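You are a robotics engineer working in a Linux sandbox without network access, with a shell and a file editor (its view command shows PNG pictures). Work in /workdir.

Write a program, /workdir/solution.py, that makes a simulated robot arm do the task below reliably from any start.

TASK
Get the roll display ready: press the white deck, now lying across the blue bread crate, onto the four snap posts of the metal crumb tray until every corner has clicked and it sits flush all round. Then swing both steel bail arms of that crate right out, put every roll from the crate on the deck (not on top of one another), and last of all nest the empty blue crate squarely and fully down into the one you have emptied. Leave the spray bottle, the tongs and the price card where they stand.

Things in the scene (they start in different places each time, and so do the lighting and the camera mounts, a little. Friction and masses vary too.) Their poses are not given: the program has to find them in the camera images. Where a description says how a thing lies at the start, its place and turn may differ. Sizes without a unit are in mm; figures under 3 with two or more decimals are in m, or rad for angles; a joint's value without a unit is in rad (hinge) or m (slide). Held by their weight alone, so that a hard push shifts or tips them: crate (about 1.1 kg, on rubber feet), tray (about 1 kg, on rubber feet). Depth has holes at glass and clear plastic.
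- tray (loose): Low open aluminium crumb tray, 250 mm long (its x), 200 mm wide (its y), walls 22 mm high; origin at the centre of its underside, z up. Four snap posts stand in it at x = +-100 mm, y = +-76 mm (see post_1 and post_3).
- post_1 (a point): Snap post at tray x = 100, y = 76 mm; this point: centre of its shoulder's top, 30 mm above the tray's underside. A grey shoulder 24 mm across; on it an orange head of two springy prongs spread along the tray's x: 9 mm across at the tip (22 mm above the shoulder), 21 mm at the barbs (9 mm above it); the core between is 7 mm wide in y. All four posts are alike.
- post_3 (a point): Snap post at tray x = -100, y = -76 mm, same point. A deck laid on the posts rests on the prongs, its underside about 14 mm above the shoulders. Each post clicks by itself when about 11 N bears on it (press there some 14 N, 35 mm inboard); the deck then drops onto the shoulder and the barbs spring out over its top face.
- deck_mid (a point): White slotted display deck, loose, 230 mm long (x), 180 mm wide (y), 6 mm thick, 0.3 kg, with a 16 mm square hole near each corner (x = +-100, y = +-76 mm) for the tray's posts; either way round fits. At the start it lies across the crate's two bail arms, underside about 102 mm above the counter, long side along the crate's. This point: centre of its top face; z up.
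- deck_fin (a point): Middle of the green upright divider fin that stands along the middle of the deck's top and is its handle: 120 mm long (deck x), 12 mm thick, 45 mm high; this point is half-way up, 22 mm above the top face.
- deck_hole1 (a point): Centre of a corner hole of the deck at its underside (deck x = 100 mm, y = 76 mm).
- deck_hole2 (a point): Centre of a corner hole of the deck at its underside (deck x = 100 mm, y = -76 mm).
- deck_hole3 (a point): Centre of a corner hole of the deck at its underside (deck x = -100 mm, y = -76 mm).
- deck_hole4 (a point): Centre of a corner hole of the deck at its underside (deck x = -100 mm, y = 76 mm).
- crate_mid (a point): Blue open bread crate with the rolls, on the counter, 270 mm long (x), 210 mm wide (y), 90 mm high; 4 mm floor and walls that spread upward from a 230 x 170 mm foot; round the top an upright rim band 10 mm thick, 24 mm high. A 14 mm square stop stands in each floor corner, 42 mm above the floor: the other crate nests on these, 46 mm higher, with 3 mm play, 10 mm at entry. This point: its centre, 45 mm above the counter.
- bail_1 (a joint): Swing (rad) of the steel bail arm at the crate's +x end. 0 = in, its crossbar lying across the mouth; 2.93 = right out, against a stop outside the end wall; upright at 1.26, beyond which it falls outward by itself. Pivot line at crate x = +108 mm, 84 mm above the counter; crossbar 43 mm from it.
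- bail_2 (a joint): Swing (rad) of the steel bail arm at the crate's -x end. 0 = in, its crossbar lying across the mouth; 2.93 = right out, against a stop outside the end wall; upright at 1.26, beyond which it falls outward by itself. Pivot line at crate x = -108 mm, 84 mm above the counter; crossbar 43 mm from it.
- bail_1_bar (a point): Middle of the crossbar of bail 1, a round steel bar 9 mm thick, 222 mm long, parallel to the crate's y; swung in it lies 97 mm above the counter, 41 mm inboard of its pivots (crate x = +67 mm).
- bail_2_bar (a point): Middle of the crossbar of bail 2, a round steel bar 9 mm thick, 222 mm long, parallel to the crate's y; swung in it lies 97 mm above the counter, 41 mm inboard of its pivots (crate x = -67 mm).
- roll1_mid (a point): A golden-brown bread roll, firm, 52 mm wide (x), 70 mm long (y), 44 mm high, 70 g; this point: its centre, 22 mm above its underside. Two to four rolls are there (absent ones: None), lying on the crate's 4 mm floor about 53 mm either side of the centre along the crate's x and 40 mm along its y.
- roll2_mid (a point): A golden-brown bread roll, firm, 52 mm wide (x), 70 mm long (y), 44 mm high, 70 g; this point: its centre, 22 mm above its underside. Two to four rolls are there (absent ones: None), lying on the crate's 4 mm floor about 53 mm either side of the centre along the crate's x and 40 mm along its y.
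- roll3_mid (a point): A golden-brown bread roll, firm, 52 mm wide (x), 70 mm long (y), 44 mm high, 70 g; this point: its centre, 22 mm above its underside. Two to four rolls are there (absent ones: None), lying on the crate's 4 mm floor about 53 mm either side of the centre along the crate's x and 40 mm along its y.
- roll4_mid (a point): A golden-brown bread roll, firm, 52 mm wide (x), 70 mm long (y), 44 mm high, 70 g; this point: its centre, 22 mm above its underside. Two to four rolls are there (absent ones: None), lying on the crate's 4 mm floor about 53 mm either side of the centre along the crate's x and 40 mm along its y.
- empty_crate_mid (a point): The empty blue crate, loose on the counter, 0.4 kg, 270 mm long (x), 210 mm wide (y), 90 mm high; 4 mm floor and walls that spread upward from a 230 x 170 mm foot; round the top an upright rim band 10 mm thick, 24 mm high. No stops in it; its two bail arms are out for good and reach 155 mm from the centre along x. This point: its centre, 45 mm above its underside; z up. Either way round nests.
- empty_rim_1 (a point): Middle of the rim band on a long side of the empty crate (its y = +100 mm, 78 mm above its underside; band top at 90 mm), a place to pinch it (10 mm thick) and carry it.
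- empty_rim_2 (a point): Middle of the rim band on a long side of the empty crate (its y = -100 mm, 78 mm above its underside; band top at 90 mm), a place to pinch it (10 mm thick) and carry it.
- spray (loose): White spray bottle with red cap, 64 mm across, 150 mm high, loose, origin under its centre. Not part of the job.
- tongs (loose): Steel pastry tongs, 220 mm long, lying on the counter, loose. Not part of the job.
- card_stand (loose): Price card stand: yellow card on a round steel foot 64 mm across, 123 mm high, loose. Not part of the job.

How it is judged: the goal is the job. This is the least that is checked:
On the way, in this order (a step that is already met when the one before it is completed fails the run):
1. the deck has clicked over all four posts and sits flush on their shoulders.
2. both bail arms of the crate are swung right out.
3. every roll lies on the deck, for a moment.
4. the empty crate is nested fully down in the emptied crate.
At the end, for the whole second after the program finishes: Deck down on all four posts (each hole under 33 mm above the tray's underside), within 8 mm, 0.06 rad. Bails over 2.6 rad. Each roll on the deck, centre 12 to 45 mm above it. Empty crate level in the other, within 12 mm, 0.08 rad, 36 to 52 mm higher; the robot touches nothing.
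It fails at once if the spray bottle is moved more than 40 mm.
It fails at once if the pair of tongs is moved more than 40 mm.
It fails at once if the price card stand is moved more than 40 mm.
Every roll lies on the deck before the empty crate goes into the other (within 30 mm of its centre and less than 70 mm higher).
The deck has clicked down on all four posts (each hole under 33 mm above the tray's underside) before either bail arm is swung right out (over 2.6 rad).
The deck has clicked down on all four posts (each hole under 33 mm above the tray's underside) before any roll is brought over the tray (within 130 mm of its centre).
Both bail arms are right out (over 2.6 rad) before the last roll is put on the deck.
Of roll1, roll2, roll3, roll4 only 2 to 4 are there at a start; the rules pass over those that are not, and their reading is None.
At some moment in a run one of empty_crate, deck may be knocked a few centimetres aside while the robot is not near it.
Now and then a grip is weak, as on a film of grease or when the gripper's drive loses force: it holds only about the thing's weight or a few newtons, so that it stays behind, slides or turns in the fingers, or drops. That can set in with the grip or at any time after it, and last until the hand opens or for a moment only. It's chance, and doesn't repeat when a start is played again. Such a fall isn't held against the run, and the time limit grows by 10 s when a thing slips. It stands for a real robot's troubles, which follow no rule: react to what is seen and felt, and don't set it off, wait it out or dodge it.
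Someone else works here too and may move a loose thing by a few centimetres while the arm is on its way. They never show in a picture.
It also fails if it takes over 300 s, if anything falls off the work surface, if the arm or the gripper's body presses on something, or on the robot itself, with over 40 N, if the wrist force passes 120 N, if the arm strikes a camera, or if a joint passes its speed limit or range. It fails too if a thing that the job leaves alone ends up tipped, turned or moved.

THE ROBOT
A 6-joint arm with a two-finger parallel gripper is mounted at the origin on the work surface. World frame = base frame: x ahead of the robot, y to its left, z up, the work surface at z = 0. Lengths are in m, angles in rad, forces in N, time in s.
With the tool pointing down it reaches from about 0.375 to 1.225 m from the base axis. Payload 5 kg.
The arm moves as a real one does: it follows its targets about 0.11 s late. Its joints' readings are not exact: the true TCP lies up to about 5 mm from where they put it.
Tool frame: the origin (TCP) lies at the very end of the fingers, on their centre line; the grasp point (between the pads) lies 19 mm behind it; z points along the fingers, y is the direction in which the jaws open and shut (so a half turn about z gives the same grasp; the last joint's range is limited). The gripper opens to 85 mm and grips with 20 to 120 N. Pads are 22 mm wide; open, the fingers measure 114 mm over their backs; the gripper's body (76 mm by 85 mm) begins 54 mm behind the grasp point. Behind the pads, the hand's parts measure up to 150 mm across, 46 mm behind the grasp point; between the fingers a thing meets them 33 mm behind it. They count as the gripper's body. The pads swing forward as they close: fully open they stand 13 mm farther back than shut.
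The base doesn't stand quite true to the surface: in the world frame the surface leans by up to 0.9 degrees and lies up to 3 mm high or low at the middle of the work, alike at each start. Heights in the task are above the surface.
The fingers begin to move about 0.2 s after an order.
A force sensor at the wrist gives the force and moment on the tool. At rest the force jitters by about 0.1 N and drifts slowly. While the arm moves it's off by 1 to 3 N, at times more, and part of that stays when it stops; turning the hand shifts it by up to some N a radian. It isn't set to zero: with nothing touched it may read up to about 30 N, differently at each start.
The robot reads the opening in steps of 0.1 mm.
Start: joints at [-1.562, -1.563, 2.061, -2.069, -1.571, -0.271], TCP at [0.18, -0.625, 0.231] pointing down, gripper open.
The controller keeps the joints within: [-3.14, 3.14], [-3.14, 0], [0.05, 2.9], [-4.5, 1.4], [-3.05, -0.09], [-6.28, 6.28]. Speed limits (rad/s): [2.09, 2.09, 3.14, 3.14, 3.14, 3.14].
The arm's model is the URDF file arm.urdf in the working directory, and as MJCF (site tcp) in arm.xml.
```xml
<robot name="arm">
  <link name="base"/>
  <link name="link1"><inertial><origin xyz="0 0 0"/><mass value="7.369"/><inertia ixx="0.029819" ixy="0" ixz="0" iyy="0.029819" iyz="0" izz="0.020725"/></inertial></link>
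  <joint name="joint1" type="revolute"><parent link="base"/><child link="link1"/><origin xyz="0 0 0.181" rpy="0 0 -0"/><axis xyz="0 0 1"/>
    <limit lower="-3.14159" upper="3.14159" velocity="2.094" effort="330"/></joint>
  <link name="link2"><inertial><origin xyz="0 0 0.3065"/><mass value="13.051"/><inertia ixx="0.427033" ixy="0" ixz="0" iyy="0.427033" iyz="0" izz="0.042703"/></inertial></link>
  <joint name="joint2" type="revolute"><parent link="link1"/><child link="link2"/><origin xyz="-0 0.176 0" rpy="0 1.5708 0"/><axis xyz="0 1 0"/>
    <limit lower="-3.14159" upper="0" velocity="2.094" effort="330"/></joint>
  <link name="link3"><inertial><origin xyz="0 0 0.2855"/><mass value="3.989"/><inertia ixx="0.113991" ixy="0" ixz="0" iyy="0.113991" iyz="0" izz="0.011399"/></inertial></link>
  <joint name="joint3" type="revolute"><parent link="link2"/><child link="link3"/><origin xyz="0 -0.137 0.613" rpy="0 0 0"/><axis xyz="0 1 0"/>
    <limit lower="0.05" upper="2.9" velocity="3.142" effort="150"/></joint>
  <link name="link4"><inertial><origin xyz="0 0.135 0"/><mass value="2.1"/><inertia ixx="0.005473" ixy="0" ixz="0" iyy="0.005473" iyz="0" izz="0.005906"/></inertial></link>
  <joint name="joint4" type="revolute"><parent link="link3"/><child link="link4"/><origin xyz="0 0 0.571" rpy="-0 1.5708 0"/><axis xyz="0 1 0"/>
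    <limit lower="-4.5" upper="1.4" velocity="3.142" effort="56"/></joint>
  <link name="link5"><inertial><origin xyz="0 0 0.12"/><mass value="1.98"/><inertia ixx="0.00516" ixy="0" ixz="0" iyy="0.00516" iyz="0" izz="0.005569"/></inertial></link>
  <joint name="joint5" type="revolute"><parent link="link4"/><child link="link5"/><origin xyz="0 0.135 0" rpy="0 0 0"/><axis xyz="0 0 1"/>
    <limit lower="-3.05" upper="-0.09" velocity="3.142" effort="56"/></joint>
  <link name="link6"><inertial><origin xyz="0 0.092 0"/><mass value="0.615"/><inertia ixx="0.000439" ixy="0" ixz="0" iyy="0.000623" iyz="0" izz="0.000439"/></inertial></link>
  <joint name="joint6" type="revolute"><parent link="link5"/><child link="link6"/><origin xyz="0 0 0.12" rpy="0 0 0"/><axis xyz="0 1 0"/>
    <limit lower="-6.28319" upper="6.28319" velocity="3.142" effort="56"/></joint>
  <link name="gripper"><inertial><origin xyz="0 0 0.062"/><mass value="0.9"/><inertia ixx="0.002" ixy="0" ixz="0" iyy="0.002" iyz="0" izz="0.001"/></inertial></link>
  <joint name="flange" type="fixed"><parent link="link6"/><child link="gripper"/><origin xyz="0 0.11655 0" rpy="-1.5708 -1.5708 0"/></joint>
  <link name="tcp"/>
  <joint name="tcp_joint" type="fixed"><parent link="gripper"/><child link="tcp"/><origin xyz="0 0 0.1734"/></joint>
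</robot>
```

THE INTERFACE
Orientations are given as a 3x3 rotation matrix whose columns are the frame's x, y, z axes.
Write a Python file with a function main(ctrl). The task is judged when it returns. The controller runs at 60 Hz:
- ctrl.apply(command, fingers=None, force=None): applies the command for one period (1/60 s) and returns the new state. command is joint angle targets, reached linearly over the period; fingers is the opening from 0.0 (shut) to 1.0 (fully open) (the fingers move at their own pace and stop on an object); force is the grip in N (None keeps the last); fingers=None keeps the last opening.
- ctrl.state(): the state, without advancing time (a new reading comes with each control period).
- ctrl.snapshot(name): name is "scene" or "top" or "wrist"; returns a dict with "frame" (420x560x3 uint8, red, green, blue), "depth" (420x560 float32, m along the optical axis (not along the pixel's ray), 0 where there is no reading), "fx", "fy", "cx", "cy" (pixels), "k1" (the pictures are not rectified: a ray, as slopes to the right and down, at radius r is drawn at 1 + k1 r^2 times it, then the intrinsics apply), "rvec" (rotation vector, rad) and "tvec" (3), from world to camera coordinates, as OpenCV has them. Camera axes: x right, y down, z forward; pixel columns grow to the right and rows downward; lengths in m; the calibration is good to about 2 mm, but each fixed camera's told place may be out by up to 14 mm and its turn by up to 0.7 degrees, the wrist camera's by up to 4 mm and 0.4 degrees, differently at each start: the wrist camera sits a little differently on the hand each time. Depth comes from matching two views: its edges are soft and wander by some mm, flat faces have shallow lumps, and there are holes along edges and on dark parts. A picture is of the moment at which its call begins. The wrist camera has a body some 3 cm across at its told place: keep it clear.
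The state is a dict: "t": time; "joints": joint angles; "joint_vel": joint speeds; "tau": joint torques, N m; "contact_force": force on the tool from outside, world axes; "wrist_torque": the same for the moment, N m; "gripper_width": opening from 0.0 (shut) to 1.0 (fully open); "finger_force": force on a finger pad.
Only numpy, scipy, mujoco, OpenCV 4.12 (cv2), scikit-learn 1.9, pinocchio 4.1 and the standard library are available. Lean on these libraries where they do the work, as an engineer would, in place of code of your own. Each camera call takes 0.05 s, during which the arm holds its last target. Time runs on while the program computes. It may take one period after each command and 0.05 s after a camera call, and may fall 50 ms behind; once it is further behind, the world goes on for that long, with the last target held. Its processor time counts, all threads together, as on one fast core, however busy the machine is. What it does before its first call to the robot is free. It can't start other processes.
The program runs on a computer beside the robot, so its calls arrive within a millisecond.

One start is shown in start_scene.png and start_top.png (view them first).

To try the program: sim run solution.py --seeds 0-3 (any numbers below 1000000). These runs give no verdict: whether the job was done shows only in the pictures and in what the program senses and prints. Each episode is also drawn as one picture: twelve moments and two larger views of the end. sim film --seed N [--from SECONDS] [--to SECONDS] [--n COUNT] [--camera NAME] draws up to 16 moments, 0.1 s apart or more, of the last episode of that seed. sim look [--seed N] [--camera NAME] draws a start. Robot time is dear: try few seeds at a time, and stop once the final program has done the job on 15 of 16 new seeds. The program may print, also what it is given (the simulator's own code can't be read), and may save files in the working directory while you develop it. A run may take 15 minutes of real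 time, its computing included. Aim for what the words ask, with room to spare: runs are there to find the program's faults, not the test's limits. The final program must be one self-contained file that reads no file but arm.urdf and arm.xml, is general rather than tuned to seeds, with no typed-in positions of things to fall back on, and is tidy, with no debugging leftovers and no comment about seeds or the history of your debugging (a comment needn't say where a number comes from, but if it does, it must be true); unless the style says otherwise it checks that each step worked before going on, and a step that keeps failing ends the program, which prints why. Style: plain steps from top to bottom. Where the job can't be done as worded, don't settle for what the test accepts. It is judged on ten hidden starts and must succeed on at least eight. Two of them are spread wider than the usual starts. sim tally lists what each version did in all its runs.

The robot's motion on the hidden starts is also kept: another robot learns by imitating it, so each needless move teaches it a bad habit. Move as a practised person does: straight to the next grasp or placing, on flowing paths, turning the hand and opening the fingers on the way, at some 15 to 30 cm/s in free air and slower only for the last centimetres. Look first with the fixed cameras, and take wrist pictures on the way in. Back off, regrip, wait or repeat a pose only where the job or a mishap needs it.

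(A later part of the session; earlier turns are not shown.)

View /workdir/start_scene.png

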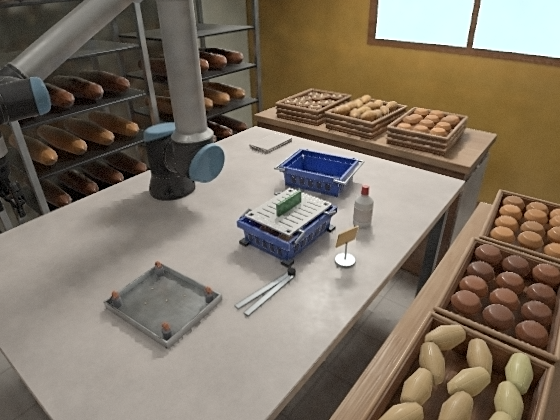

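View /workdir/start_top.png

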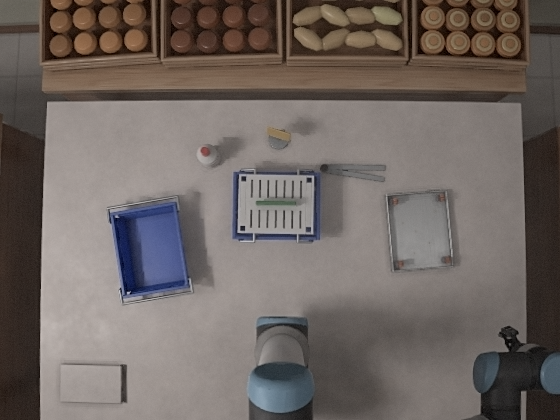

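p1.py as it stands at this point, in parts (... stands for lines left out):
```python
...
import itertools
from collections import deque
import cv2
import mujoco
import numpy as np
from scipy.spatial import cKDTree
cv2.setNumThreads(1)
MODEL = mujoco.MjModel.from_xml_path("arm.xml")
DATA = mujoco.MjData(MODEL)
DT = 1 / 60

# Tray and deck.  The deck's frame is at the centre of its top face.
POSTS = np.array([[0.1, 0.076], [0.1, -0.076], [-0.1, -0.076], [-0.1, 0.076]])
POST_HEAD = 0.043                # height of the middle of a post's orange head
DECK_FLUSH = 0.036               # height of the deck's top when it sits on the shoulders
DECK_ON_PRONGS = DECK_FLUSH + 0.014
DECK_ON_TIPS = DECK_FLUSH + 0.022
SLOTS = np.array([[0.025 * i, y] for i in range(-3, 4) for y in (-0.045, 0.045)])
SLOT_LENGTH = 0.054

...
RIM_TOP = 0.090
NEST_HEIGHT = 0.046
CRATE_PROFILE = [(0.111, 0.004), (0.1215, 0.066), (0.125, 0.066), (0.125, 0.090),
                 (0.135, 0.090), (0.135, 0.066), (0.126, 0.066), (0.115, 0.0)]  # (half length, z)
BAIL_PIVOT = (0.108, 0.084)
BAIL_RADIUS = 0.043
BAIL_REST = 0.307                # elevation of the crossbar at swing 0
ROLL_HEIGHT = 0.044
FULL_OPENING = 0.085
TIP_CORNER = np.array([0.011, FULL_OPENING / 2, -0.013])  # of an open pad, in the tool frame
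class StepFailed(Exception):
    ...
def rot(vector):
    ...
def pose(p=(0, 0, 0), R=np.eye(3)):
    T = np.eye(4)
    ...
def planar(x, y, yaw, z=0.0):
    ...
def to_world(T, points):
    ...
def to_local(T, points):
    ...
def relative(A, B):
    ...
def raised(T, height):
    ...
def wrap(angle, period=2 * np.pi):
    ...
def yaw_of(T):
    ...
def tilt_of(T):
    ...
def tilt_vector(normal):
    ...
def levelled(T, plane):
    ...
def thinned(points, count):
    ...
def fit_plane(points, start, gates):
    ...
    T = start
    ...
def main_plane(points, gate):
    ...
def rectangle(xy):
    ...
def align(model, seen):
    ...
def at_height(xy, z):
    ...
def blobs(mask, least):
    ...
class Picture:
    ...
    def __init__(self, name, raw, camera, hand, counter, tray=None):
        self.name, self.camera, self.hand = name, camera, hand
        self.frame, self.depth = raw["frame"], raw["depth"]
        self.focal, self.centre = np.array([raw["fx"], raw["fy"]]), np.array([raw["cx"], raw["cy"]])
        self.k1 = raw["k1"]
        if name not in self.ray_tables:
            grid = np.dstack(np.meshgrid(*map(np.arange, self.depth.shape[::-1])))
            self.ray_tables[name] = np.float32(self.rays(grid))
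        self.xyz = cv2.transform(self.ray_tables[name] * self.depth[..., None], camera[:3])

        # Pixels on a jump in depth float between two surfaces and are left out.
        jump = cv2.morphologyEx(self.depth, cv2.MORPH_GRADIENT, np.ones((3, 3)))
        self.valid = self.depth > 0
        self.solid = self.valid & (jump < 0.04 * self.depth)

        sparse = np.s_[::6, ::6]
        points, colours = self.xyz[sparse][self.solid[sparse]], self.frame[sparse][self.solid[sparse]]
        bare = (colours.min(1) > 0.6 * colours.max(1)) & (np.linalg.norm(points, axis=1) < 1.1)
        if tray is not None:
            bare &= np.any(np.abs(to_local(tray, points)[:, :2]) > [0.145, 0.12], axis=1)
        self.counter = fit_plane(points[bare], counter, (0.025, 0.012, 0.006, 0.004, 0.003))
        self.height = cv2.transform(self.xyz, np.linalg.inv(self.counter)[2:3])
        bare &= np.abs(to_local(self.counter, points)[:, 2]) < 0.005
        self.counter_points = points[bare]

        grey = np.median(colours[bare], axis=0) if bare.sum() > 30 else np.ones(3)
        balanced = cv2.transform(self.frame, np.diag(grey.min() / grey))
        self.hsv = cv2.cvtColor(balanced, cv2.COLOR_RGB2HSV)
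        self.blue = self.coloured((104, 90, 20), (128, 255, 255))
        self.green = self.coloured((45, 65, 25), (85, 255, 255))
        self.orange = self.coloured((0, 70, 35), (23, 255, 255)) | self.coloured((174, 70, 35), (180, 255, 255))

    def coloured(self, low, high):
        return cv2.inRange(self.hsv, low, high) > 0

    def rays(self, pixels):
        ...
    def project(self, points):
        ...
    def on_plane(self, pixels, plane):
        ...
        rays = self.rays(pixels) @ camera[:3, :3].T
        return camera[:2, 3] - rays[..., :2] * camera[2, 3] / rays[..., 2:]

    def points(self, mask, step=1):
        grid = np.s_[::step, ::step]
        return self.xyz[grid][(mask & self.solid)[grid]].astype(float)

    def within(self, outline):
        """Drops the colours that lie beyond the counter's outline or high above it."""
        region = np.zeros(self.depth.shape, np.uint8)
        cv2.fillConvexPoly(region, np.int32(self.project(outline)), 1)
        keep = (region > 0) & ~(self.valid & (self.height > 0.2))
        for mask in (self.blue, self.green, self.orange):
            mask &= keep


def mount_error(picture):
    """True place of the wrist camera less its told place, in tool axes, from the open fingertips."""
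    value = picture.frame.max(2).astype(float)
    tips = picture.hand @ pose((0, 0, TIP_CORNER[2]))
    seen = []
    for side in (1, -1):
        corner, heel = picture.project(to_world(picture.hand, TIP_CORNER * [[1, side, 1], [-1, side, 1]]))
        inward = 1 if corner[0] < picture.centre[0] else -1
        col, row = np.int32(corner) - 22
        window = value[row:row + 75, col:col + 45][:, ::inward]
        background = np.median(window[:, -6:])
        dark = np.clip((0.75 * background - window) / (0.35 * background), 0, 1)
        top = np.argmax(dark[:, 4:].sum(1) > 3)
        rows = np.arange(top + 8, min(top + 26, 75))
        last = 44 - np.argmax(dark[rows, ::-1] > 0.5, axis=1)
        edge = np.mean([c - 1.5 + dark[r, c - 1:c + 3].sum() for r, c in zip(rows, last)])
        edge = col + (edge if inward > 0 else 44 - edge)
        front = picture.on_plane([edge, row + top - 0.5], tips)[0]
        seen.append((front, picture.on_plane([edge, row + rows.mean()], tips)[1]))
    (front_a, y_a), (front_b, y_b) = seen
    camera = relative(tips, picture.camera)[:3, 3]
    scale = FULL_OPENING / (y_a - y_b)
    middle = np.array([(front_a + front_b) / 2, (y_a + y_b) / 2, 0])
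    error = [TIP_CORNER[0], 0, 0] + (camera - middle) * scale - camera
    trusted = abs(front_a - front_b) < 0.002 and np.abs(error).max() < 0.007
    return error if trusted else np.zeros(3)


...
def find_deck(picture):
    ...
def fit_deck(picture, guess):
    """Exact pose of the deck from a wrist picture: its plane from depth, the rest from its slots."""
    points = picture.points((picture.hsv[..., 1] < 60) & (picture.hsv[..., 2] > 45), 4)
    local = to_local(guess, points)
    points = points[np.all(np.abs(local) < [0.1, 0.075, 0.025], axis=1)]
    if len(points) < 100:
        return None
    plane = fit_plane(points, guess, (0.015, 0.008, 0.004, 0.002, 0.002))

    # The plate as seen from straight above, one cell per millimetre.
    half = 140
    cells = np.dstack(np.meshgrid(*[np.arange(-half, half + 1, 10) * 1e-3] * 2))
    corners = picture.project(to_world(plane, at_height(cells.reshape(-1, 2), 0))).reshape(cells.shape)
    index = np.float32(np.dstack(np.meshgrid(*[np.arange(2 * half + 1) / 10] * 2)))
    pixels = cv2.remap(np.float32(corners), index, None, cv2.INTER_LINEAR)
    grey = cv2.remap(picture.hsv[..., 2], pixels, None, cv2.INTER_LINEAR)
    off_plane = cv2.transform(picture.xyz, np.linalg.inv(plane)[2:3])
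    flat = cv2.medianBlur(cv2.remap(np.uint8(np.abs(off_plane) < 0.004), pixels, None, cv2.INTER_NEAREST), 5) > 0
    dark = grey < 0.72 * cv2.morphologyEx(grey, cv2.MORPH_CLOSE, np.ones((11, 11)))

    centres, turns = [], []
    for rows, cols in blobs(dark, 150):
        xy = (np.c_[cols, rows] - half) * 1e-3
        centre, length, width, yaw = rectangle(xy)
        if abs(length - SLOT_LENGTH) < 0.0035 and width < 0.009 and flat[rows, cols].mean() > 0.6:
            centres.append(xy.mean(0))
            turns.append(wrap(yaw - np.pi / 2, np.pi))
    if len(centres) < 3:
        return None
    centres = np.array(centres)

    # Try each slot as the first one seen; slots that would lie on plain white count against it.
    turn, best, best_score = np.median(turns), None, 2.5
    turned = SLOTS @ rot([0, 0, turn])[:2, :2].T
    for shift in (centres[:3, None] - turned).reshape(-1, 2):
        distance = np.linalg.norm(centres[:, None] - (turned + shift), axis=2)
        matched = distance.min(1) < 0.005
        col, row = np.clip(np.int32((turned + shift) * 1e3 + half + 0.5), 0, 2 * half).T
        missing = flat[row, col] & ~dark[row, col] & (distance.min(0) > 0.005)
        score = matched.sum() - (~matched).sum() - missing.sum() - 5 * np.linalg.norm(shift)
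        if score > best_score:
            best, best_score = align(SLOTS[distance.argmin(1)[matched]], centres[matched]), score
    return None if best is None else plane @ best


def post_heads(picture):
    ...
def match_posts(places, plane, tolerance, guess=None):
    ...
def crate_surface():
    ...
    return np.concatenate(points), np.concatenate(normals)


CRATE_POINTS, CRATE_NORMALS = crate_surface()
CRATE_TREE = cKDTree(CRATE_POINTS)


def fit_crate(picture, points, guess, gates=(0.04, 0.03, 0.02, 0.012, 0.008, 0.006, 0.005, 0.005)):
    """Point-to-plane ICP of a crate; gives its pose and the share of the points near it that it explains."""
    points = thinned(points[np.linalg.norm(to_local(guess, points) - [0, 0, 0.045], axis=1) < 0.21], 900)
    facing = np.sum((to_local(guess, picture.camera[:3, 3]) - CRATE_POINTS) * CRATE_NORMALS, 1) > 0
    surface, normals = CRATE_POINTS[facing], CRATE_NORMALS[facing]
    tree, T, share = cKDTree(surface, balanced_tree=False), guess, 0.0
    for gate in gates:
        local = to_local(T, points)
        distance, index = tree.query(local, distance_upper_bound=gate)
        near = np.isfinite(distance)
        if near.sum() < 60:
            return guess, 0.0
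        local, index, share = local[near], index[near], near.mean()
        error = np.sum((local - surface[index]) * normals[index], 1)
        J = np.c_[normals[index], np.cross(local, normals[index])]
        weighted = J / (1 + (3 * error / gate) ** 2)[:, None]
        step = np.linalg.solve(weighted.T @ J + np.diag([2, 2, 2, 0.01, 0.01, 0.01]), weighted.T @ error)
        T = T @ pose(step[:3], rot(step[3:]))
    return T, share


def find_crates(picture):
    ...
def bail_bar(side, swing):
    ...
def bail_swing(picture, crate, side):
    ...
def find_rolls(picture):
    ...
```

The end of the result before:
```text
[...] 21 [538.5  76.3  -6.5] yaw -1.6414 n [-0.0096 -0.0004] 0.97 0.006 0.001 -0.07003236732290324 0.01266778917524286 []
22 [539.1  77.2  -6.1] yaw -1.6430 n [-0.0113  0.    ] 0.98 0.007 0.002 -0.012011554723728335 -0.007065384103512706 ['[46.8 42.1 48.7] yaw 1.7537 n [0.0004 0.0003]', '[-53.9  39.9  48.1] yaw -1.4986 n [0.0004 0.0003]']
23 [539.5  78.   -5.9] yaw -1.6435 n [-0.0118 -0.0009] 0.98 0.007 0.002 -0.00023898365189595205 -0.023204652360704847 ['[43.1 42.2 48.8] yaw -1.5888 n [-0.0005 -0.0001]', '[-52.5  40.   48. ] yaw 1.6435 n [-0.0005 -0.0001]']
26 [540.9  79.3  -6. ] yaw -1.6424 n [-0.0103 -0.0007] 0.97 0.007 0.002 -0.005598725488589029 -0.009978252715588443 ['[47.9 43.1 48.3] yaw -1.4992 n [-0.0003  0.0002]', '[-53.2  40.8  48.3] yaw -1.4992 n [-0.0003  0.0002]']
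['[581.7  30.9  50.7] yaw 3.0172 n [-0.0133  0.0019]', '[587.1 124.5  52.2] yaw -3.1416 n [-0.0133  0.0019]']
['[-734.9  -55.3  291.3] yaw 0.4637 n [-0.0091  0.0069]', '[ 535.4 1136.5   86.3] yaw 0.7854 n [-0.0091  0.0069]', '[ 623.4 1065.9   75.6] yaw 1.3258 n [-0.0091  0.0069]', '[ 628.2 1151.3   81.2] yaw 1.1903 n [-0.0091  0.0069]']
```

```bash
cd /workdir; python - <<'E'
s=open('p1.py').read()
a=s.index("    def within(self, outline)");b=s.index("def mount_error")
s=s[:a].rstrip()+"\n\n\n"+s[b:]
s=s.replace('''        self.blue = self.coloured((104, 90, 20), (128, 255, 255))
''','''        radius = cv2.magnitude(self.xyz[..., 0], self.xyz[..., 1])
        elsewhere = self.solid & ((radius < 0.25) | (radius > 1.05) | (self.xyz[..., 0] < 0))
        self.in_reach = cv2.dilate(np.uint8(elsewhere), np.ones((7, 7))) == 0
        self.blue = self.coloured((104, 90, 20), (128, 255, 255))
''').replace("return cv2.inRange(self.hsv, low, high) > 0","return (cv2.inRange(self.hsv, low, high) > 0) & self.in_reach")
s=s.replace("POST_HEAD = 0.043 ","POST_HEAD = 0.0405")
s=s.replace('''    flat = cv2.medianBlur(cv2.remap(np.uint8(np.abs(off_plane) < 0.004), pixels, None, cv2.INTER_NEAREST), 5) > 0
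''','''    unhidden = np.uint8(picture.valid & (off_plane < 0.004))
    unhidden = cv2.medianBlur(cv2.remap(unhidden, pixels, None, cv2.INTER_NEAREST), 5) > 0
''').replace("flat[rows, cols]","unhidden[rows, cols]").replace("flat[row, col]","unhidden[row, col]").replace("slots that would lie on plain white count against it","slots that should show but don't count against it")
s=s.replace("gates=(0.04, 0.03, 0.02,","gates=(0.06, 0.04, 0.03, 0.02,")
open('p1.py','w').write(s)
E
cat > p2.py <<'E'


# ---------------------------------------------------------------- the robot

FAST, APPROACH, GENTLE = 0.28, 0.10, 0.05   # speeds of the fingertips
TURN_RATE, LEAN_RATE = 1.4, 0.9
SMOOTHING = np.hanning(23)[1:-1] / np.hanning(23).sum()
DOWN = pose(R=np.diag([1.0, -1.0, -1.0]))
HALF_TURN = planar(0, 0, np.pi)


class Slipped(Exception):
    """The opening changed while the hand was carrying something."""


def forward(q):
    DATA.qpos[:] = q
    mujoco.mj_kinematics(MODEL, DATA)
    return pose(DATA.site_xpos[0], DATA.site_xmat[0].reshape(3, 3))


def inverse(T, q):
    q, J = np.array(q), np.zeros((6, 6))
    for _ in range(20):
        now = forward(q)
        error = np.r_[T[:3, 3] - now[:3, 3], cv2.Rodrigues(T[:3, :3] @ now[:3, :3].T)[0].ravel()]
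        if np.abs(error).max() < 2e-5:
            return q
        mujoco.mj_comPos(MODEL, DATA)
        mujoco.mj_jacSite(MODEL, DATA, J[:3], J[3:], 0)
        q += np.linalg.solve(J, error)
    raise StepFailed(f"the hand cannot reach {T[:3, 3].round(3)}")


def hand_pose(x):
    """Pose of the hand from its coordinates: x, y, z, yaw and two of lean."""
    return pose(x[:3], rot([x[4], x[5], 0]) @ rot([0, 0, x[3]])) @ DOWN


def at_level(T, z):
    return raised(T, z - T[2, 3])


def backed_off(T, distance):
    return T @ pose((0, 0, -distance))


class Robot:
    """Arm, gripper and cameras.

    A goal point runs along straight legs and the arm is sent its moving average,
    so that legs given one after another flow into each other without a stop.
    """

    def __init__(self, ctrl):
        self.ctrl, self.state = ctrl, ctrl.state()
        self.q = np.array(self.state["joints"])
        self.goal = np.zeros(6)
        self.halt()
        self.forces = deque([self.state["contact_force"]], 8)
        self.opening, self.grip_force, self.held_width = FULL_OPENING, 40, None
        self.owed_ticks = 0
        self.counter, self.tray = pose(), None
        self.mount_shift, self.top_shift = np.zeros(3), np.zeros(3)

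    # What the robot senses.

    @property
    def hand(self):
        return forward(self.state["joints"])

    @property
    def width(self):
        return self.state["gripper_width"] * FULL_OPENING

    def force(self, count=2):
        return np.mean(list(self.forces)[-count:], axis=0)

    def look(self, name="wrist"):
        hand, raw = self.hand, self.ctrl.snapshot(name)
        camera = np.linalg.inv(pose(np.ravel(raw["tvec"]), rot(raw["rvec"])))
        camera[:3, 3] += {"wrist": hand[:3, :3] @ self.mount_shift, "top": self.top_shift}.get(name, 0)
        self.owed_ticks = 2
        return Picture(name, raw, camera, hand, self.counter, self.tray)

    # Motion.

    @property
    def target(self):
        return hand_pose(self.goal)

    def coordinates(self, T):
        lean = tilt_vector(-T[:3, 2])
        yaw = yaw_of(pose(R=rot(-lean)) @ T)
        return np.r_[T[:3, 3], self.goal[3] + wrap(yaw - self.goal[3]), lean[:2]]

    def turn_cost(self, T):
        """Turn needed to reach T, with a little extra for winding the wrist far from its middle."""
        yaw = self.coordinates(T)[3]
        return abs(yaw - self.goal[3]) + 0.1 * (yaw + 0.5) ** 2

    def nearer(self, T):
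        """Of T and the same grasp half a turn round, the handier."""
        return min(T, T @ HALF_TURN, key=self.turn_cost)

    def halt(self):
        self.goal = self.coordinates(self.hand)
        self.trail = np.tile(self.goal, (len(SMOOTHING), 1))

    def tick(self):
        self.trail = np.vstack([self.trail[1:], self.goal])
        if self.owed_ticks:  # make up for the periods that a picture took
            self.owed_ticks -= 1
            return
        self.q = inverse(hand_pose(SMOOTHING @ self.trail), self.q)
        self.state = self.ctrl.apply(self.q, fingers=self.opening / FULL_OPENING, force=self.grip_force)
        self.forces.append(self.state["contact_force"])
        if self.held_width is not None and abs(self.width - self.held_width) > 0.004 + 0.1 * self.held_width:
            self.held_width = None
            raise Slipped

    def wait(self, seconds):
        for _ in range(round(seconds / DT)):
            self.tick()

    def leg(self, T, speed, via=()):
        """Goal points from here through the via places to T, the turn spread over the whole way."""
        start, end = self.goal, self.coordinates(T)
        places = np.array([start[:3], *via, end[:3]])
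        covered = np.r_[0, np.cumsum(np.linalg.norm(np.diff(places, axis=0), axis=1))]
        duration = max(covered[-1] / speed, abs(end[3] - start[3]) / TURN_RATE,
                       np.linalg.norm(end[4:] - start[4:]) / LEAN_RATE, DT)
        shares = np.linspace(0, 1, round(duration / DT) + 1)[1:]
        goals = start + shares[:, None] * (end - start)
        for axis in range(3):
            goals[:, axis] = np.interp(shares * covered[-1], covered, places[:, axis])
        return goals

    def move(self, T, speed=FAST, via=()):
        for self.goal in self.leg(T, speed, via):
            self.tick()

    def look_in_passing(self, view, onward, via=()):
        """Takes a wrist picture from `view` while easing on towards `onward`."""
        self.move(view, via=via)
        goals = self.leg(onward, APPROACH)
        for i in range(19):
            self.goal = goals[min(i, len(goals) - 1)]
            self.tick()
        return self.look()

    def move_guarded(self, T, speed, limit, linger=0.2):
        """Moves to T unless something pushes back against the fingers; tells whether it got there."""
        goals, rest = self.leg(T, speed), self.force(8)
        for self.goal in [*goals, *[goals[-1]] * round(linger / DT)]:
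            self.tick()
            if (rest - self.force()) @ T[:3, 2] > limit:
                self.halt()
                return False
        return True

    def press(self, lowest, force, speed, rest, give):
        """Pushes down to a force or a height, yielding sideways; tells whether the force was reached."""
        while self.hand[2, 3] > lowest:
            felt = self.force() - rest
            if felt[2] > force:
                return True
            sideways = np.clip(give * (felt[:2] - np.clip(felt[:2], -2.5, 2.5)), -0.01, 0.01)
            step = np.r_[sideways, -speed * min(1, 1 - felt[2] / (1.3 * force)), 0, 0, 0] * DT
            self.goal, self.trail = self.goal + step, self.trail + step
            self.tick()
        return False

    # The gripper.

    def grip(self, force, least, most):
        """Closes the fingers; tells whether they stopped on something of the right thickness."""
        self.opening, self.grip_force = 0.0, force
        start, widths = self.width, deque(maxlen=4)
        for _ in range(75):
            self.tick()
            widths.append(self.width)
            if self.width < start - 0.002 and len(widths) == 4 and np.ptp(widths) < 0.0003:
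                break
        self.held_width = self.width if least < self.width < most else None
        return self.held_width is not None

    def release(self, opening):
        """Opens the fingers and returns as soon as they are clear."""
        self.opening, self.held_width = opening, None
        clear = min(self.width + 0.003, opening - 0.002)
        for _ in range(40):
            if self.width > clear:
                break
            self.tick()

    def let_go(self, opening, lowest):
        """After a mishap: lowers whatever is still between the fingers and frees the hand."""
        self.held_width = None
        self.wait(0.3)
        if self.width > 0.004 and self.goal[2] > lowest:
            self.move_guarded(at_level(self.target, lowest), GENTLE, 6)
        self.release(max(opening, min(self.width + 0.02, FULL_OPENING)))
        self.move(backed_off(self.target, 0.04), 2 * APPROACH)


# ---------------------------------------------------------------- the job

ATTEMPTS = 5
LOOK_LEVEL, SURVEY_LEVEL = 0.21, 0.33   # fingertip heights for wrist pictures
FIN_OPENING, RIM_OPENING = 0.050, 0.042
FIN_GRASP = pose((0, 0, 0.016)) @ DOWN
ROLL_GRASP_DEPTH = 0.032                # fingertips below a roll's top


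class Scene:
    """What is known of where things are."""
    deck = tray = crate = empty_crate = None
    tall_things = np.zeros((0, 3))


def overhead(robot, place, level, yaw=None):
    """Upright hand pose from which the wrist camera has this place in the middle of its clear view."""
    T = planar(place[0], place[1], robot.goal[3] if yaw is None else yaw, level)
    return T @ pose((-0.025, 0, 0)) @ DOWN


def find_tray(picture, crate, guess=None):
    places, _ = post_heads(picture)
    beside = np.any(np.abs(to_local(crate, to_world(picture.counter, at_height(places, 0)))[:, :2]) > [0.13, 0.1], 1)
    return match_posts(places[beside], picture.counter, 0.008, guess)


def survey(robot):
    """Finds everything with the top camera and calibrates the wrist camera."""
    scene = Scene()
    robot.mount_shift = mount_error(robot.look())
    for _ in range(ATTEMPTS):
        top = robot.look("top")
        robot.counter, deck = top.counter, find_deck(top)
        if deck is None:
            continue
        scene.crate = levelled(deck, top.counter)
        scene.deck = scene.crate @ pose((0, 0, 0.108))
        scene.tray = robot.tray = find_tray(top, scene.crate)
        scene.empty_crate = find_empty_crate(top, scene)
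        if scene.tray is not None and scene.empty_crate is not None:
            tall = top.points((top.height > 0.1) & (top.height < 0.2) & top.in_reach)
            for crate in (scene.crate, scene.empty_crate):
                tall = tall[np.any(np.abs(to_local(crate, tall)[:, :2]) > [0.16, 0.125], axis=1)]
            scene.tall_things = tall[np.linalg.norm(tall - robot.hand[:3, 3], axis=1) > 0.2]
            return scene
    raise StepFailed("the top camera does not show the deck, the tray and the empty crate")


def update_crate(picture, scene):
    crate, share = fit_crate(picture, picture.points(picture.blue, 2), scene.crate)
    if share > 0.6 and tilt_of(crate) < 0.06:
        scene.crate = crate
    return share > 0.6


def see_deck(picture, guess):
    rough = find_deck(picture)
    deck = None if rough is None else fit_deck(picture, rough)
    return fit_deck(picture, guess) if deck is None else deck


def deck_corner_heights(picture, deck):
    return to_local(picture.counter, to_world(deck, at_height(POSTS, 0)))[:, 2]


# Step 1: the deck.

def locate_deck(robot, scene, picture):
    """Updates the deck's pose from this picture, or failing that from higher up."""
    deck = see_deck(picture, scene.deck)
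    if deck is None:
        robot.move(overhead(robot, scene.deck[:2, 3], SURVEY_LEVEL))
        robot.wait(0.3)
        picture = robot.look()
        deck = see_deck(picture, scene.deck)
    if deck is None:
        raise StepFailed("the deck is not to be seen lying face up")
    scene.deck = deck
    return picture


def pick_deck(robot, scene, first):
    robot.opening = FIN_OPENING
    expected, grasp = scene.deck, robot.nearer(scene.deck @ FIN_GRASP)
    picture = locate_deck(robot, scene, robot.look_in_passing(backed_off(grasp, 0.125), grasp))
    if first:
        robot.counter = picture.counter
        update_crate(picture, scene)
        shift = scene.deck[:3, 3] - expected[:3, 3]
        if np.linalg.norm(shift[:2]) < 0.02:  # more than that is a knock, not the top camera's error
            robot.top_shift = shift
            scene.tray, scene.empty_crate = pose(shift) @ scene.tray, pose(shift) @ scene.empty_crate
    grasp = robot.nearer(scene.deck @ FIN_GRASP)
    robot.move(backed_off(grasp, 0.05), 1.5 * APPROACH)
    return robot.move_guarded(grasp, APPROACH, 12) and robot.grip(100, 0.008, 0.016)


def aim_deck(robot, scene):
    """Carries the deck towards the tray, sighting the two far posts past its edge.

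    Returns the hand pose at which the deck would sit flush.
    """
    held = relative(robot.hand, scene.deck)
    tray = find_tray(robot.look("top"), scene.crate, scene.tray)
    if tray is not None and np.linalg.norm(tray[:2, 3] - scene.tray[:2, 3]) > 0.012:
        scene.tray = robot.tray = tray

    def seated():
        flush = scene.tray @ pose((0, 0, DECK_FLUSH))
        return min((flush @ turn @ np.linalg.inv(held) for turn in (pose(), HALF_TURN)), key=robot.turn_cost)

    side = np.sign(to_local(scene.tray, scene.crate[:3, 3])[1])
    robot.move(at_level(robot.target, max(robot.goal[2], 0.155)), 2 * APPROACH)
    for back, aside in ((0.01, 0.12), (0.01, 0.135), (0.01, 0.105), (0.035, 0.12), (-0.015, 0.12)):
        above = raised(seated(), 0.134)
        view = pose(scene.tray[:3, 1] * side * aside - above[:3, 0] * back) @ above
        picture = robot.look_in_passing(view, above)
        deck = see_deck(picture, picture.hand @ held)
        if deck is None or tilt_of(relative(picture.hand, deck)) > 0.3:
            raise Slipped
        held = relative(picture.hand, deck)
        places, areas = post_heads(picture)
        tray = match_posts(places[areas > 2.2e-4], picture.counter, 0.004, scene.tray)
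        log("posts", areas * 1e6, places, "tray", tray, "held", held)
        if tray is not None:
            scene.tray = robot.tray = tray
            return seated()
        tray = find_tray(robot.look("top"), scene.crate, scene.tray)
        scene.tray = robot.tray = scene.tray if tray is None else tray
    raise StepFailed("the tray's posts are not to be seen beside the deck")


def press_deck(robot, seated):
    """Lowers the deck over the posts and pushes it home; False if it stands on their tips."""
    robot.move(raised(seated, 0.095))
    robot.move(raised(seated, 0.045), 2 * APPROACH)
    robot.move(raised(seated, 0.031), GENTLE)
    robot.wait(0.12)
    rest, flush = robot.force(6), seated[2, 3]
    robot.press(flush - 0.018, 22, 0.02, rest, 3e-4)
    log("first contact", robot.hand[2, 3] - flush, robot.hand[:2, 3] - seated[:2, 3])
    if robot.hand[2, 3] - flush > 0.018:
        return False
    robot.press(flush - 0.018, 60, 0.022, rest, 3e-4)
    log("pressed", robot.hand[2, 3] - flush, robot.hand[:2, 3] - seated[:2, 3])
    robot.move(raised(robot.hand, 0.0005), APPROACH)
    return True


def press_corner(robot, scene, corner):
    """Pushes one corner down with the shut fingers, a little inboard of its post."""
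    robot.opening = 0.0
    spot = robot.nearer(scene.deck @ planar(*corner * [0.75, 0.75], np.pi / 2) @ planar(0, 0, np.pi / 2) @ DOWN)
    robot.move(raised(spot, 0.08))
    robot.move(raised(spot, 0.012), 1.5 * APPROACH)
    robot.wait(0.3)
    robot.press(spot[2, 3] - 0.022, 32, 0.02, robot.force(6), 0)
    robot.move(raised(spot, 0.07))


def snap_deck(robot, scene):
    on_posts = False
    for attempt in range(ATTEMPTS + 2):
        if not on_posts:
            try:
                if not pick_deck(robot, scene, attempt == 0):
                    raise Slipped
                for _ in range(3):
                    if press_deck(robot, aim_deck(robot, scene)):
                        break
                    print("the deck stands on the tips of the posts: aiming again")
                    locate_deck(robot, scene, robot.look())
                robot.release(FIN_OPENING)
                scene.deck = scene.tray @ pose((0, 0, DECK_FLUSH))
                robot.move(raised(robot.target, 0.04))
            except Slipped:
                print("the grip on the deck failed: looking where it lies")
                robot.let_go(FIN_OPENING, 0.022)
                scene.deck = pose(robot.goal[:3] - scene.deck[:3, 3]) @ scene.deck
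                scene.deck = at_level(scene.deck, 0.09)

        view = overhead(robot, scene.deck[:2, 3], scene.deck[2, 3] + 0.14)
        view[:2, 3] = scene.deck[:2, 3]
        picture = locate_deck(robot, scene, robot.look_in_passing(view, at_level(scene.crate @ DOWN, LOOK_LEVEL) @ pose(R=(scene.crate @ DOWN)[:3, :3].T @ view[:3, :3])))
        heights = deck_corner_heights(picture, scene.deck)
        log("deck", relative(scene.tray, scene.deck), heights)
        on_posts = (np.linalg.norm(relative(scene.tray, scene.deck)[:2, 3]) < 0.05
                    and heights.min() > DECK_FLUSH - 0.004 and heights.max() < DECK_ON_PRONGS + 0.004)
        if on_posts and heights.max() < DECK_FLUSH + 0.003:
            return
        if on_posts:
            print("not every corner has clicked: pressing those that stand high")
            for corner in POSTS[heights > DECK_FLUSH + 0.003]:
                press_corner(robot, scene, corner)
    raise StepFailed("the deck does not go down flush on all four posts")


# Step 2: the bails.

def flip_bail(robot, crate, side):
    """Leans the shut fingers in under the crossbar and sweeps it over the top, from where it falls."""
    lean = pose(R=rot([0, -side * 0.42, 0]))
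    turn = min((lean @ DOWN, lean @ DOWN @ HALF_TURN), key=lambda T: robot.turn_cost(crate @ T))

    def fingers(swing, gap=0.0, reach=0.015):
        offset = to_world(lean, [-side * (0.0155 + gap), 0, -reach])
        return crate @ pose(bail_bar(side, swing) + offset) @ turn

    robot.move(fingers(0, 0.009, -0.025))
    robot.move(fingers(0, 0.008, 0.023), 1.5 * APPROACH)
    for swing in np.linspace(0, 1.8, 7):
        robot.move(fingers(swing), APPROACH)
    robot.move(fingers(1.8, 0.01, -0.005))


def swing_bails(robot, scene):
    """Returns the picture that shows both bails out."""
    robot.opening = 0.0
    away = scene.crate[:2, 3] - scene.deck[:2, 3]
    far = 1 if scene.crate[:2, 0] @ away > 0 else -1
    view = overhead(robot, scene.crate[:2, 3], LOOK_LEVEL, yaw_of(scene.crate) + (far < 0) * np.pi)
    picture = robot.look_in_passing(view, pose(view[:3, 0] * 0.04) @ raised(view, -0.08))
    sides = [far, -far]
    for _ in range(ATTEMPTS):
        if not update_crate(picture, scene):
            raise StepFailed("the crate is not to be seen")
        robot.opening = 0.0
        for side in sides:
            flip_bail(robot, scene.crate, side)

        robot.opening = 0.068
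        across = robot.nearer(scene.crate @ planar(0, 0, np.pi / 2) @ DOWN)
        view = overhead(robot, scene.crate[:2, 3], LOOK_LEVEL - 0.01, yaw_of(across))
        picture = robot.look_in_passing(view, raised(view, -0.02))
        update_crate(picture, scene)
        swings = {side: bail_swing(picture, scene.crate, side) for side in (far, -far)}
        log("bails", swings, scene.crate)
        sides = [side for side, swing in swings.items() if swing is None or swing < 2.65]
        if not sides:
            return picture
        print("a bail is not right out: swinging it again")
    raise StepFailed("a bail does not swing right out")


# Step 3: the rolls.

def lies_on_deck(roll, deck):
    x, y, z = np.abs(to_local(deck, roll[:3, 3]))
    return x < 0.095 and 0.022 < y < 0.074 and abs(z - 0.048) < 0.01


def hand_hits(T, opening, points):
    """How many of the points lie inside the hand or its camera."""
    local = to_local(T, points)
    x, y, back = np.abs(local[:, 0]), np.abs(local[:, 1]), -local[:, 2]
    half_width = np.interp(back, [0, 0.035, 0.06], [opening / 2 + 0.016, opening / 2 + 0.019, 0.076])
    half_depth = np.interp(back, [0, 0.05, 0.07], [0.014, 0.022, 0.041])
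    in_hand = (back > 0.002) & (x < half_depth) & (y < half_width)
    return np.sum(in_hand | (np.linalg.norm(local - [0.075, 0, -0.143], axis=1) < 0.03))


def roll_grasp(robot, scene, picture, roll):
    """The most upright grasp of this roll that keeps the hand clear of its surroundings, and its opening."""
    points = np.vstack([picture.points(picture.depth > 0.17, 3), to_world(scene.crate, CRATE_POINTS)])
    local = to_local(roll, points)
    own = np.all(np.abs(local[:, :2]) < [0.039, 0.03], axis=1)
    points = points[~own & (local[:, 2] > -0.037) & (np.linalg.norm(local[:, :2], axis=1) < 0.13)]
    options = []
    for turn, opening, cost in ((0, 0.068, 0), (np.pi / 2, FULL_OPENING, 12)):
        for lean in np.linspace(-0.35, 0.35, 15):
            T = roll @ planar(0, 0, turn, -0.02) @ pose(R=rot([lean, 0, 0])) @ DOWN
            T = robot.nearer(backed_off(T, 0.02 - ROLL_GRASP_DEPTH))
            options.append((hand_hits(T, opening, points) + 12 * abs(lean) + cost, T, opening))
    cost, T, opening = min(options, key=lambda option: option[0])
    log("roll grasp", cost, tilt_of(T), opening, relative(scene.crate, roll))
    return T, opening


def free_spot(scene, laid, near):
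    """A place on the deck with room for a roll and the fingers; of several, the nearest."""
    others = [to_local(scene.deck, roll[:3, 3])[:2] for roll in laid]

    def cost(spot):
        crowding = sum(max(0, 0.082 - abs(spot[0] - x)) for x, y in others if y * spot[1] > 0)
        way = np.linalg.norm(to_world(scene.deck, [*spot, 0])[:2] - near[:2])
        return 50 * crowding + 5 * abs(abs(spot[0]) - 0.045) + way
    return min(itertools.product(np.arange(-13, 14) * 0.005, (-0.047, 0.047)), key=cost)


def note_deck(picture, scene, laid):
    """Follows the deck, should it have been shifted, and notes which rolls are seen lying on it."""
    deck = see_deck(picture, scene.deck)
    if deck is not None and tilt_of(deck) < 0.05 and np.linalg.norm(deck[:3, 3] - scene.deck[:3, 3]) < 0.07:
        deck = deck if deck[:3, 0] @ scene.deck[:3, 0] > 0 else deck @ HALF_TURN
        laid[:] = [deck @ relative(scene.deck, roll) for roll in laid]
        scene.deck = deck
    laid[:] = merged([roll for roll in find_rolls(picture) if lies_on_deck(roll, scene.deck)], laid)


def merged(fresh, old):
    return fresh + [a for a in old if all(np.linalg.norm(a[:2, 3] - b[:2, 3]) > 0.035 for b in fresh)]


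def pick_roll(robot, scene, roll, picture):
    """Grips the roll; a picture on the way in is taken unless one has just been."""
    robot.opening = 0.068
    if picture is None:
        grasp = robot.nearer(roll @ DOWN)
        view = at_level(grasp, max(roll[2, 3] + 0.115, 0.16))
        picture = robot.look_in_passing(view, grasp)
        update_crate(picture, scene)
        seen = [r for r in find_rolls(picture) if np.linalg.norm(r[:2, 3] - roll[:2, 3]) < 0.045]
        if not seen:
            return False
        roll = min(seen, key=lambda r: np.linalg.norm(r[:2, 3] - roll[:2, 3]))
    grasp, robot.opening = roll_grasp(robot, scene, picture, roll)
    robot.move(backed_off(grasp, 0.09))
    robot.move(backed_off(grasp, 0.035), 2 * APPROACH)
    if not (robot.move_guarded(grasp, APPROACH, 10) and robot.grip(35, 0.038, 0.078)):
        raise Slipped
    return True


def place_roll(robot, scene, laid):
    robot.move(backed_off(robot.target, max(0.03, 0.12 - robot.goal[2])))
    lengthwise = robot.width > 0.062

    def resting():
        spot = free_spot(scene, laid, robot.goal)
        return robot.nearer(scene.deck @ planar(*spot, np.pi / 2, ROLL_HEIGHT - ROLL_GRASP_DEPTH + 0.001) @ DOWN)

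    place, clear = resting(), at_level(robot.target, max(robot.goal[2], 0.14))[:3, 3]
    view = at_level(place, 0.145)
    note_deck(robot.look_in_passing(view, place, via=[0.9 * clear + 0.1 * view[:3, 3]]), scene, laid)
    place = resting()
    robot.move(raised(place, 0.055))
    robot.move(raised(place, 0.02), 1.5 * APPROACH)
    robot.move_guarded(place, GENTLE, 6, linger=0.15)
    robot.release(FULL_OPENING if lengthwise else 0.068)
    laid.append(raised(place @ DOWN, ROLL_GRASP_DEPTH))
    robot.move(raised(place, 0.06))


def stray_rolls(robot, scene):
    """Looks all round for rolls that are not on the deck."""
    between = (scene.crate[:2, 3] + scene.deck[:2, 3]) / 2
    view = overhead(robot, between, SURVEY_LEVEL)
    rolls = find_rolls(robot.look_in_passing(view, view))
    for name in ("top", "scene"):
        rolls = merged(rolls, find_rolls(robot.look(name)))
    return [roll for roll in rolls if not lies_on_deck(roll, scene.deck) and roll[2, 3] < 0.13
            and np.linalg.norm(roll[:2, 3] - between) < 0.5]


def in_crate(rolls, crate):
    return [roll for roll in rolls if np.all(np.abs(to_local(crate, roll[:3, 3])[:2]) < [0.125, 0.095])]


def lay_out_rolls(robot, scene, picture):
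    waiting, laid = in_crate(find_rolls(picture), scene.crate), []
    count = len(waiting)
    log("rolls", count)
    for _ in range(count + 2 * ATTEMPTS):
        if waiting:
            waiting.sort(key=lambda r: np.linalg.norm(r[:2, 3] - robot.goal[:2]) - 5 * r[2, 3])
            try:
                if pick_roll(robot, scene, waiting.pop(0), picture):
                    place_roll(robot, scene, laid)
                picture = None
            except Slipped:
                print("the grip on a roll failed: looking where it lies")
                robot.let_go(0.068, 0.015)
                view = overhead(robot, robot.goal, LOOK_LEVEL)
                picture = robot.look_in_passing(view, view)
                note_deck(picture, scene, laid)
                loose = [roll for roll in find_rolls(picture) if not lies_on_deck(roll, scene.deck)]
                waiting, picture = merged(loose, waiting), None
            if waiting:
                robot.move(at_level(robot.target, max(robot.goal[2], 0.125)))
                continue

        # Count the rolls on the deck, then check the crate on the way to the empty one.
        view, laid = overhead(robot, scene.deck[:2, 3], LOOK_LEVEL + 0.01), []
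        over_crate = overhead(robot, scene.crate[:2, 3], LOOK_LEVEL)
        note_deck(robot.look_in_passing(view, over_crate), scene, laid)
        log("laid", [relative(scene.deck, r) for r in laid])
        if len(laid) < count:
            print("a roll is missing from the deck: looking for it")
            waiting = stray_rolls(robot, scene)
            continue
        picture = robot.look_in_passing(over_crate, overhead(robot, scene.empty_crate[:2, 3], LOOK_LEVEL))
        update_crate(picture, scene)
        waiting, picture = in_crate(find_rolls(picture), scene.crate), None
        if not waiting:
            return
        count = len(laid) + len(waiting)
    raise StepFailed("not every roll could be brought onto the deck")


# Step 4: the empty crate.

def find_empty_crate(top, scene):
    crates = [c for c in find_crates(top) if np.linalg.norm(c[:2, 3] - scene.crate[:2, 3]) > 0.2]
    return crates[0] if crates else None


def see_empty_crate(picture, scene, guess):
    """Pose of the empty crate in a wrist picture, however it lies, or None."""
    points = thinned(picture.points(picture.blue, 2), 4000)
    points = points[np.isinf(CRATE_TREE.query(to_local(scene.crate, points), distance_upper_bound=0.007)[0])]
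    if len(points) < 200:
        return None
    crate, share = fit_crate(picture, points, guess)
    if share < 0.85:
        floor = main_plane(points, 0.003)
        centre, _, _, yaw = rectangle(to_local(floor, points)[:, :2])
        fits = [fit_crate(picture, points, floor @ planar(*centre, yaw + turn, -0.004)) for turn in (0, np.pi / 2)]
        crate, share = max(fits + [(crate, share)], key=lambda fit: fit[1])
    log("empty crate", crate, share)
    return crate if share > 0.7 else None


def nested_poses(scene):
    return [scene.crate @ planar(0, 0, turn, NEST_HEIGHT) for turn in (0, np.pi)]


def rim_grasp(robot, scene):
    """The pinch on a long side that makes for the shortest, best reachable carry."""
    def cost(grasp):
        held = relative(grasp, scene.empty_crate)
        end = min((T @ np.linalg.inv(held) for T in nested_poses(scene)),
                  key=lambda T: abs(wrap(yaw_of(T) - yaw_of(grasp))))
        way = np.linalg.norm(grasp[:3, 3] - robot.goal[:3]) + np.linalg.norm(grasp[:3, 3] - end[:3, 3])
        cramped = sum(max(0, 0.41 - np.linalg.norm(T[:2, 3])) for T in (grasp, end))
        blocked = any(hand_hits(T, FULL_OPENING, scene.tall_things) for T in (grasp, end))
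        return way + 0.1 * robot.turn_cost(grasp) + 20 * cramped + blocked - 5 * grasp[2, 3]
    return min((scene.empty_crate @ planar(0, y, turn, RIM_TOP - 0.021) @ DOWN
                for y in (-0.1, 0.1) for turn in (0, np.pi)), key=cost)


def locate_empty_crate(robot, scene, picture):
    """Updates the empty crate's pose from this picture, or failing that from higher up."""
    crate = see_empty_crate(picture, scene, scene.empty_crate)
    if crate is None:
        view = overhead(robot, scene.empty_crate[:2, 3], SURVEY_LEVEL)
        crate = see_empty_crate(robot.look_in_passing(view, view), scene, scene.empty_crate)
    if crate is None or tilt_of(crate) > 0.8:
        raise StepFailed("the empty crate is not to be seen standing open side up")
    scene.empty_crate = crate


def pick_crate(robot, scene):
    robot.opening = RIM_OPENING
    grasp = rim_grasp(robot, scene)
    locate_empty_crate(robot, scene, robot.look_in_passing(backed_off(grasp, 0.135), grasp))
    grasp = rim_grasp(robot, scene)
    robot.move(backed_off(grasp, 0.045), 2 * APPROACH)
    return robot.move_guarded(grasp, APPROACH, 12) and robot.grip(120, 0.006, 0.016)


def carry_crate(robot, scene):
    """Brings the empty crate level over the other; returns the hand pose at which it would be nested."""
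    held = relative(robot.hand, scene.empty_crate)

    def nested():
        return min((T @ np.linalg.inv(held) for T in nested_poses(scene)),
                   key=lambda T: abs(wrap(yaw_of(T) - robot.goal[3])))

    def check_hold(picture):
        crate = see_empty_crate(picture, scene, picture.hand @ held)
        if crate is None or tilt_of(relative(picture.hand, crate)) > 0.25:
            raise Slipped
        log("held", relative(picture.hand, crate))
        return relative(picture.hand, crate)

    way = np.linspace(scene.empty_crate[:2, 3], scene.crate[:2, 3], 8)
    passes_tall = any(np.any(np.linalg.norm(scene.tall_things[:, :2] - place, axis=1) < 0.2) for place in way)
    lift = (0.172 if passes_tall else 0.122) - NEST_HEIGHT
    clear = at_level(robot.target, max(nested()[2, 3] + lift - 0.005, robot.goal[2] + 0.03))
    robot.move(raised(robot.target, 0.02), APPROACH)
    robot.move(clear)
    check_hold(robot.look())
    held = check_hold(robot.look_in_passing(raised(nested(), lift), raised(nested(), 0.065)))
    return nested()


def lower_crate(robot, nested):
    """Lowers the crate into the other, yielding to its walls; False if it sticks on the way."""
    robot.move(raised(nested, 0.058), 1.5 * APPROACH)
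    if robot.move_guarded(raised(nested, 0.025), 0.06, 8, linger=0.1):
        robot.press(nested[2, 3] - 0.012, 10, 0.025, robot.force(6), 1e-3)
    log("lowered", robot.hand[:3, 3] - nested[:3, 3])
    return robot.hand[2, 3] - nested[2, 3] < 0.012


def nest_crate(robot, scene):
    moved = find_empty_crate(robot.look("top"), scene)
    scene.empty_crate = scene.empty_crate if moved is None else moved
    for _ in range(ATTEMPTS):
        try:
            if not pick_crate(robot, scene):
                raise Slipped
            held = relative(robot.hand, scene.empty_crate)
            lower_crate(robot, carry_crate(robot, scene))
            robot.release(0.034)
            scene.empty_crate = robot.hand @ held
            robot.move(raised(robot.target, 0.04), 2 * APPROACH)
        except Slipped:
            print("the grip on the empty crate failed: looking where it lies")
            robot.let_go(RIM_OPENING, 0.07)
            scene.empty_crate = levelled(robot.hand @ held, robot.counter)

        view = at_level(hand_pose(robot.goal * [1, 1, 1, 1, 0, 0]), max(0.25, robot.goal[2]))
        robot.move(view)
        robot.wait(0.35)
        picture = robot.look()
        locate_empty_crate(robot, scene, picture)
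        offset = relative(scene.crate, scene.empty_crate)
        log("nest", offset)
        if (np.linalg.norm(offset[:2, 3]) < 0.01 and abs(offset[2, 3] - NEST_HEIGHT) < 0.005
                and tilt_of(offset) < 0.03 and abs(wrap(yaw_of(offset), np.pi)) < 0.05):
            return
        print("the empty crate is not nested: picking it up again")
    raise StepFailed("the empty crate does not go squarely down into the other")


def main(ctrl):
    robot = Robot(ctrl)
    try:
        scene = survey(robot)
        snap_deck(robot, scene)
        print("the deck sits flush on all four posts")
        picture = swing_bails(robot, scene)
        print("both bails are right out")
        lay_out_rolls(robot, scene, picture)
        print("every roll lies on the deck")
        nest_crate(robot, scene)
        print("the empty crate is nested: job done")
    except StepFailed as failure:
        print("stopped:", failure)
E
cat > rec.py <<'E'


import pickle,os,traceback
_R={'c':None}
def _f(v):
    if isinstance(v,np.ndarray) and v.shape==(4,4): return f"<{(v[:3,3]*1e3).round(1)} y{yaw_of(v):.3f} n{v[:2,2].round(3)}>"
    if isinstance(v,np.ndarray): return str(v.round(4).tolist())
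    if isinstance(v,list): return ' '.join(map(_f,v))
    if isinstance(v,float): return f"{v:.4f}"
    if isinstance(v,dict): return ' '.join(map(_f,v.values()))
    return str(v)
def log(*a): print(f"[{_R['c'].state()['t']:.1f}]",*map(_f,a))
_main=main
def main(ctrl):
    shots,lg=[],[]
    class C:
        def state(s): return ctrl.state()
        def apply(s,q,**k):
            st=ctrl.apply(q,**k);lg.append((st,np.array(q),k));return st
        def snapshot(s,n):
            st=ctrl.state();r=ctrl.snapshot(n);shots.append(dict(r,st=st,name=n,T=forward(st['joints'])));return r
    _R['c']=ctrl
    try: _main(C())
    except Exception: print(traceback.format_exc())
    finally:
        key=int(abs(shots[1]['tvec'][0]*1e6))%100000 if len(shots)>1 else 0
        pickle.dump((shots,lg),open(f'd/r{key}.pkl','wb'));print('saved',key)
E
cat p1.py p2.py rec.py > dev.py; sim run dev.py --seeds 5
```

```text
seed 5: ran (39.78 s, 0.11 s of it while the program computed)
  peaks (forces smoothed over 0.04 s; joint_speed as a share of its limit): {'wrist_N': 74.26, 'joint_speed': 0.44}
  printed:
    [6.4] posts [737.1846, 341.5135, 365.082] [[0.5529, 0.035], [0.5794, 0.4278], [0.3818, 0.4565]] tray <[469.6 366.9  -7.7] y-0.144 n[-0.01   0.001]> held <[ 0.3  0.1 15.9] y-3.139 n[0.001 0.   ]>
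    [8.6] first contact 0.0112 [0.0, 0.0002]
    [9.4] pressed 0.0001 [-0.0001, 0.0006]
    [10.5] deck <[ 0.1  1.2 36.3] y-3.139 n[0.001 0.001]> [0.0366, 0.0366, 0.0366, 0.0366]
    the deck sits flush on all four posts
    [17.4] bails 2.9426 2.9458 <[541.6  78.7  -6. ] y1.498 n[-0.009 -0.001]>
    both bails are right out
    [17.4] rolls 2
    [17.4] roll grasp 0.6000 0.0499 0.0680 <[-47.6 -43.   48.7] y1.644 n[-0.     0.001]>
    [23.5] roll grasp 1.8000 0.1499 0.0680 <[ 52.6 -41.9  48.5] y1.642 n[ 0.001 -0.007]>
    [28.7] laid <[42.1 45.8 44.1] y-1.520 n[-0.001 -0.   ]> <[-46.2  45.7  44.3] y-1.429 n[-0.001 -0.   ]>
    every roll lies on the deck
    [31.7] empty crate <[ 560.6 -388.9   -5.4] y2.734 n[-0.013 -0.003]> 0.9989
    [33.7] empty crate <[ 559.9 -388.2   36.6] y2.730 n[-0.014 -0.011]> 0.9927
    [33.7] held <[-0.4 99.8 69.7] y-3.137 n[0.001 0.007]>
    [35.4] empty crate <[539.8  74.2 110.6] y1.512 n[-0.017  0.001]> 0.9810
    [35.4] held <[-0.6 99.8 69.7] y-3.136 n[0.    0.007]>
    [37.2] lowered [0.0, -0.0, 0.0]
    [38.4] empty crate <[537.3  81.   40.2] y1.501 n[-0.012  0.   ]> 0.9967
    [38.4] nest <[ 0.2  3.1 46.1] y0.001 n[-0.     0.002]>
    the empty crate is nested: job done
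    saved 11798
seed 5 drawn, picture: /workdir/pics/film_3_5.png
1 run
```

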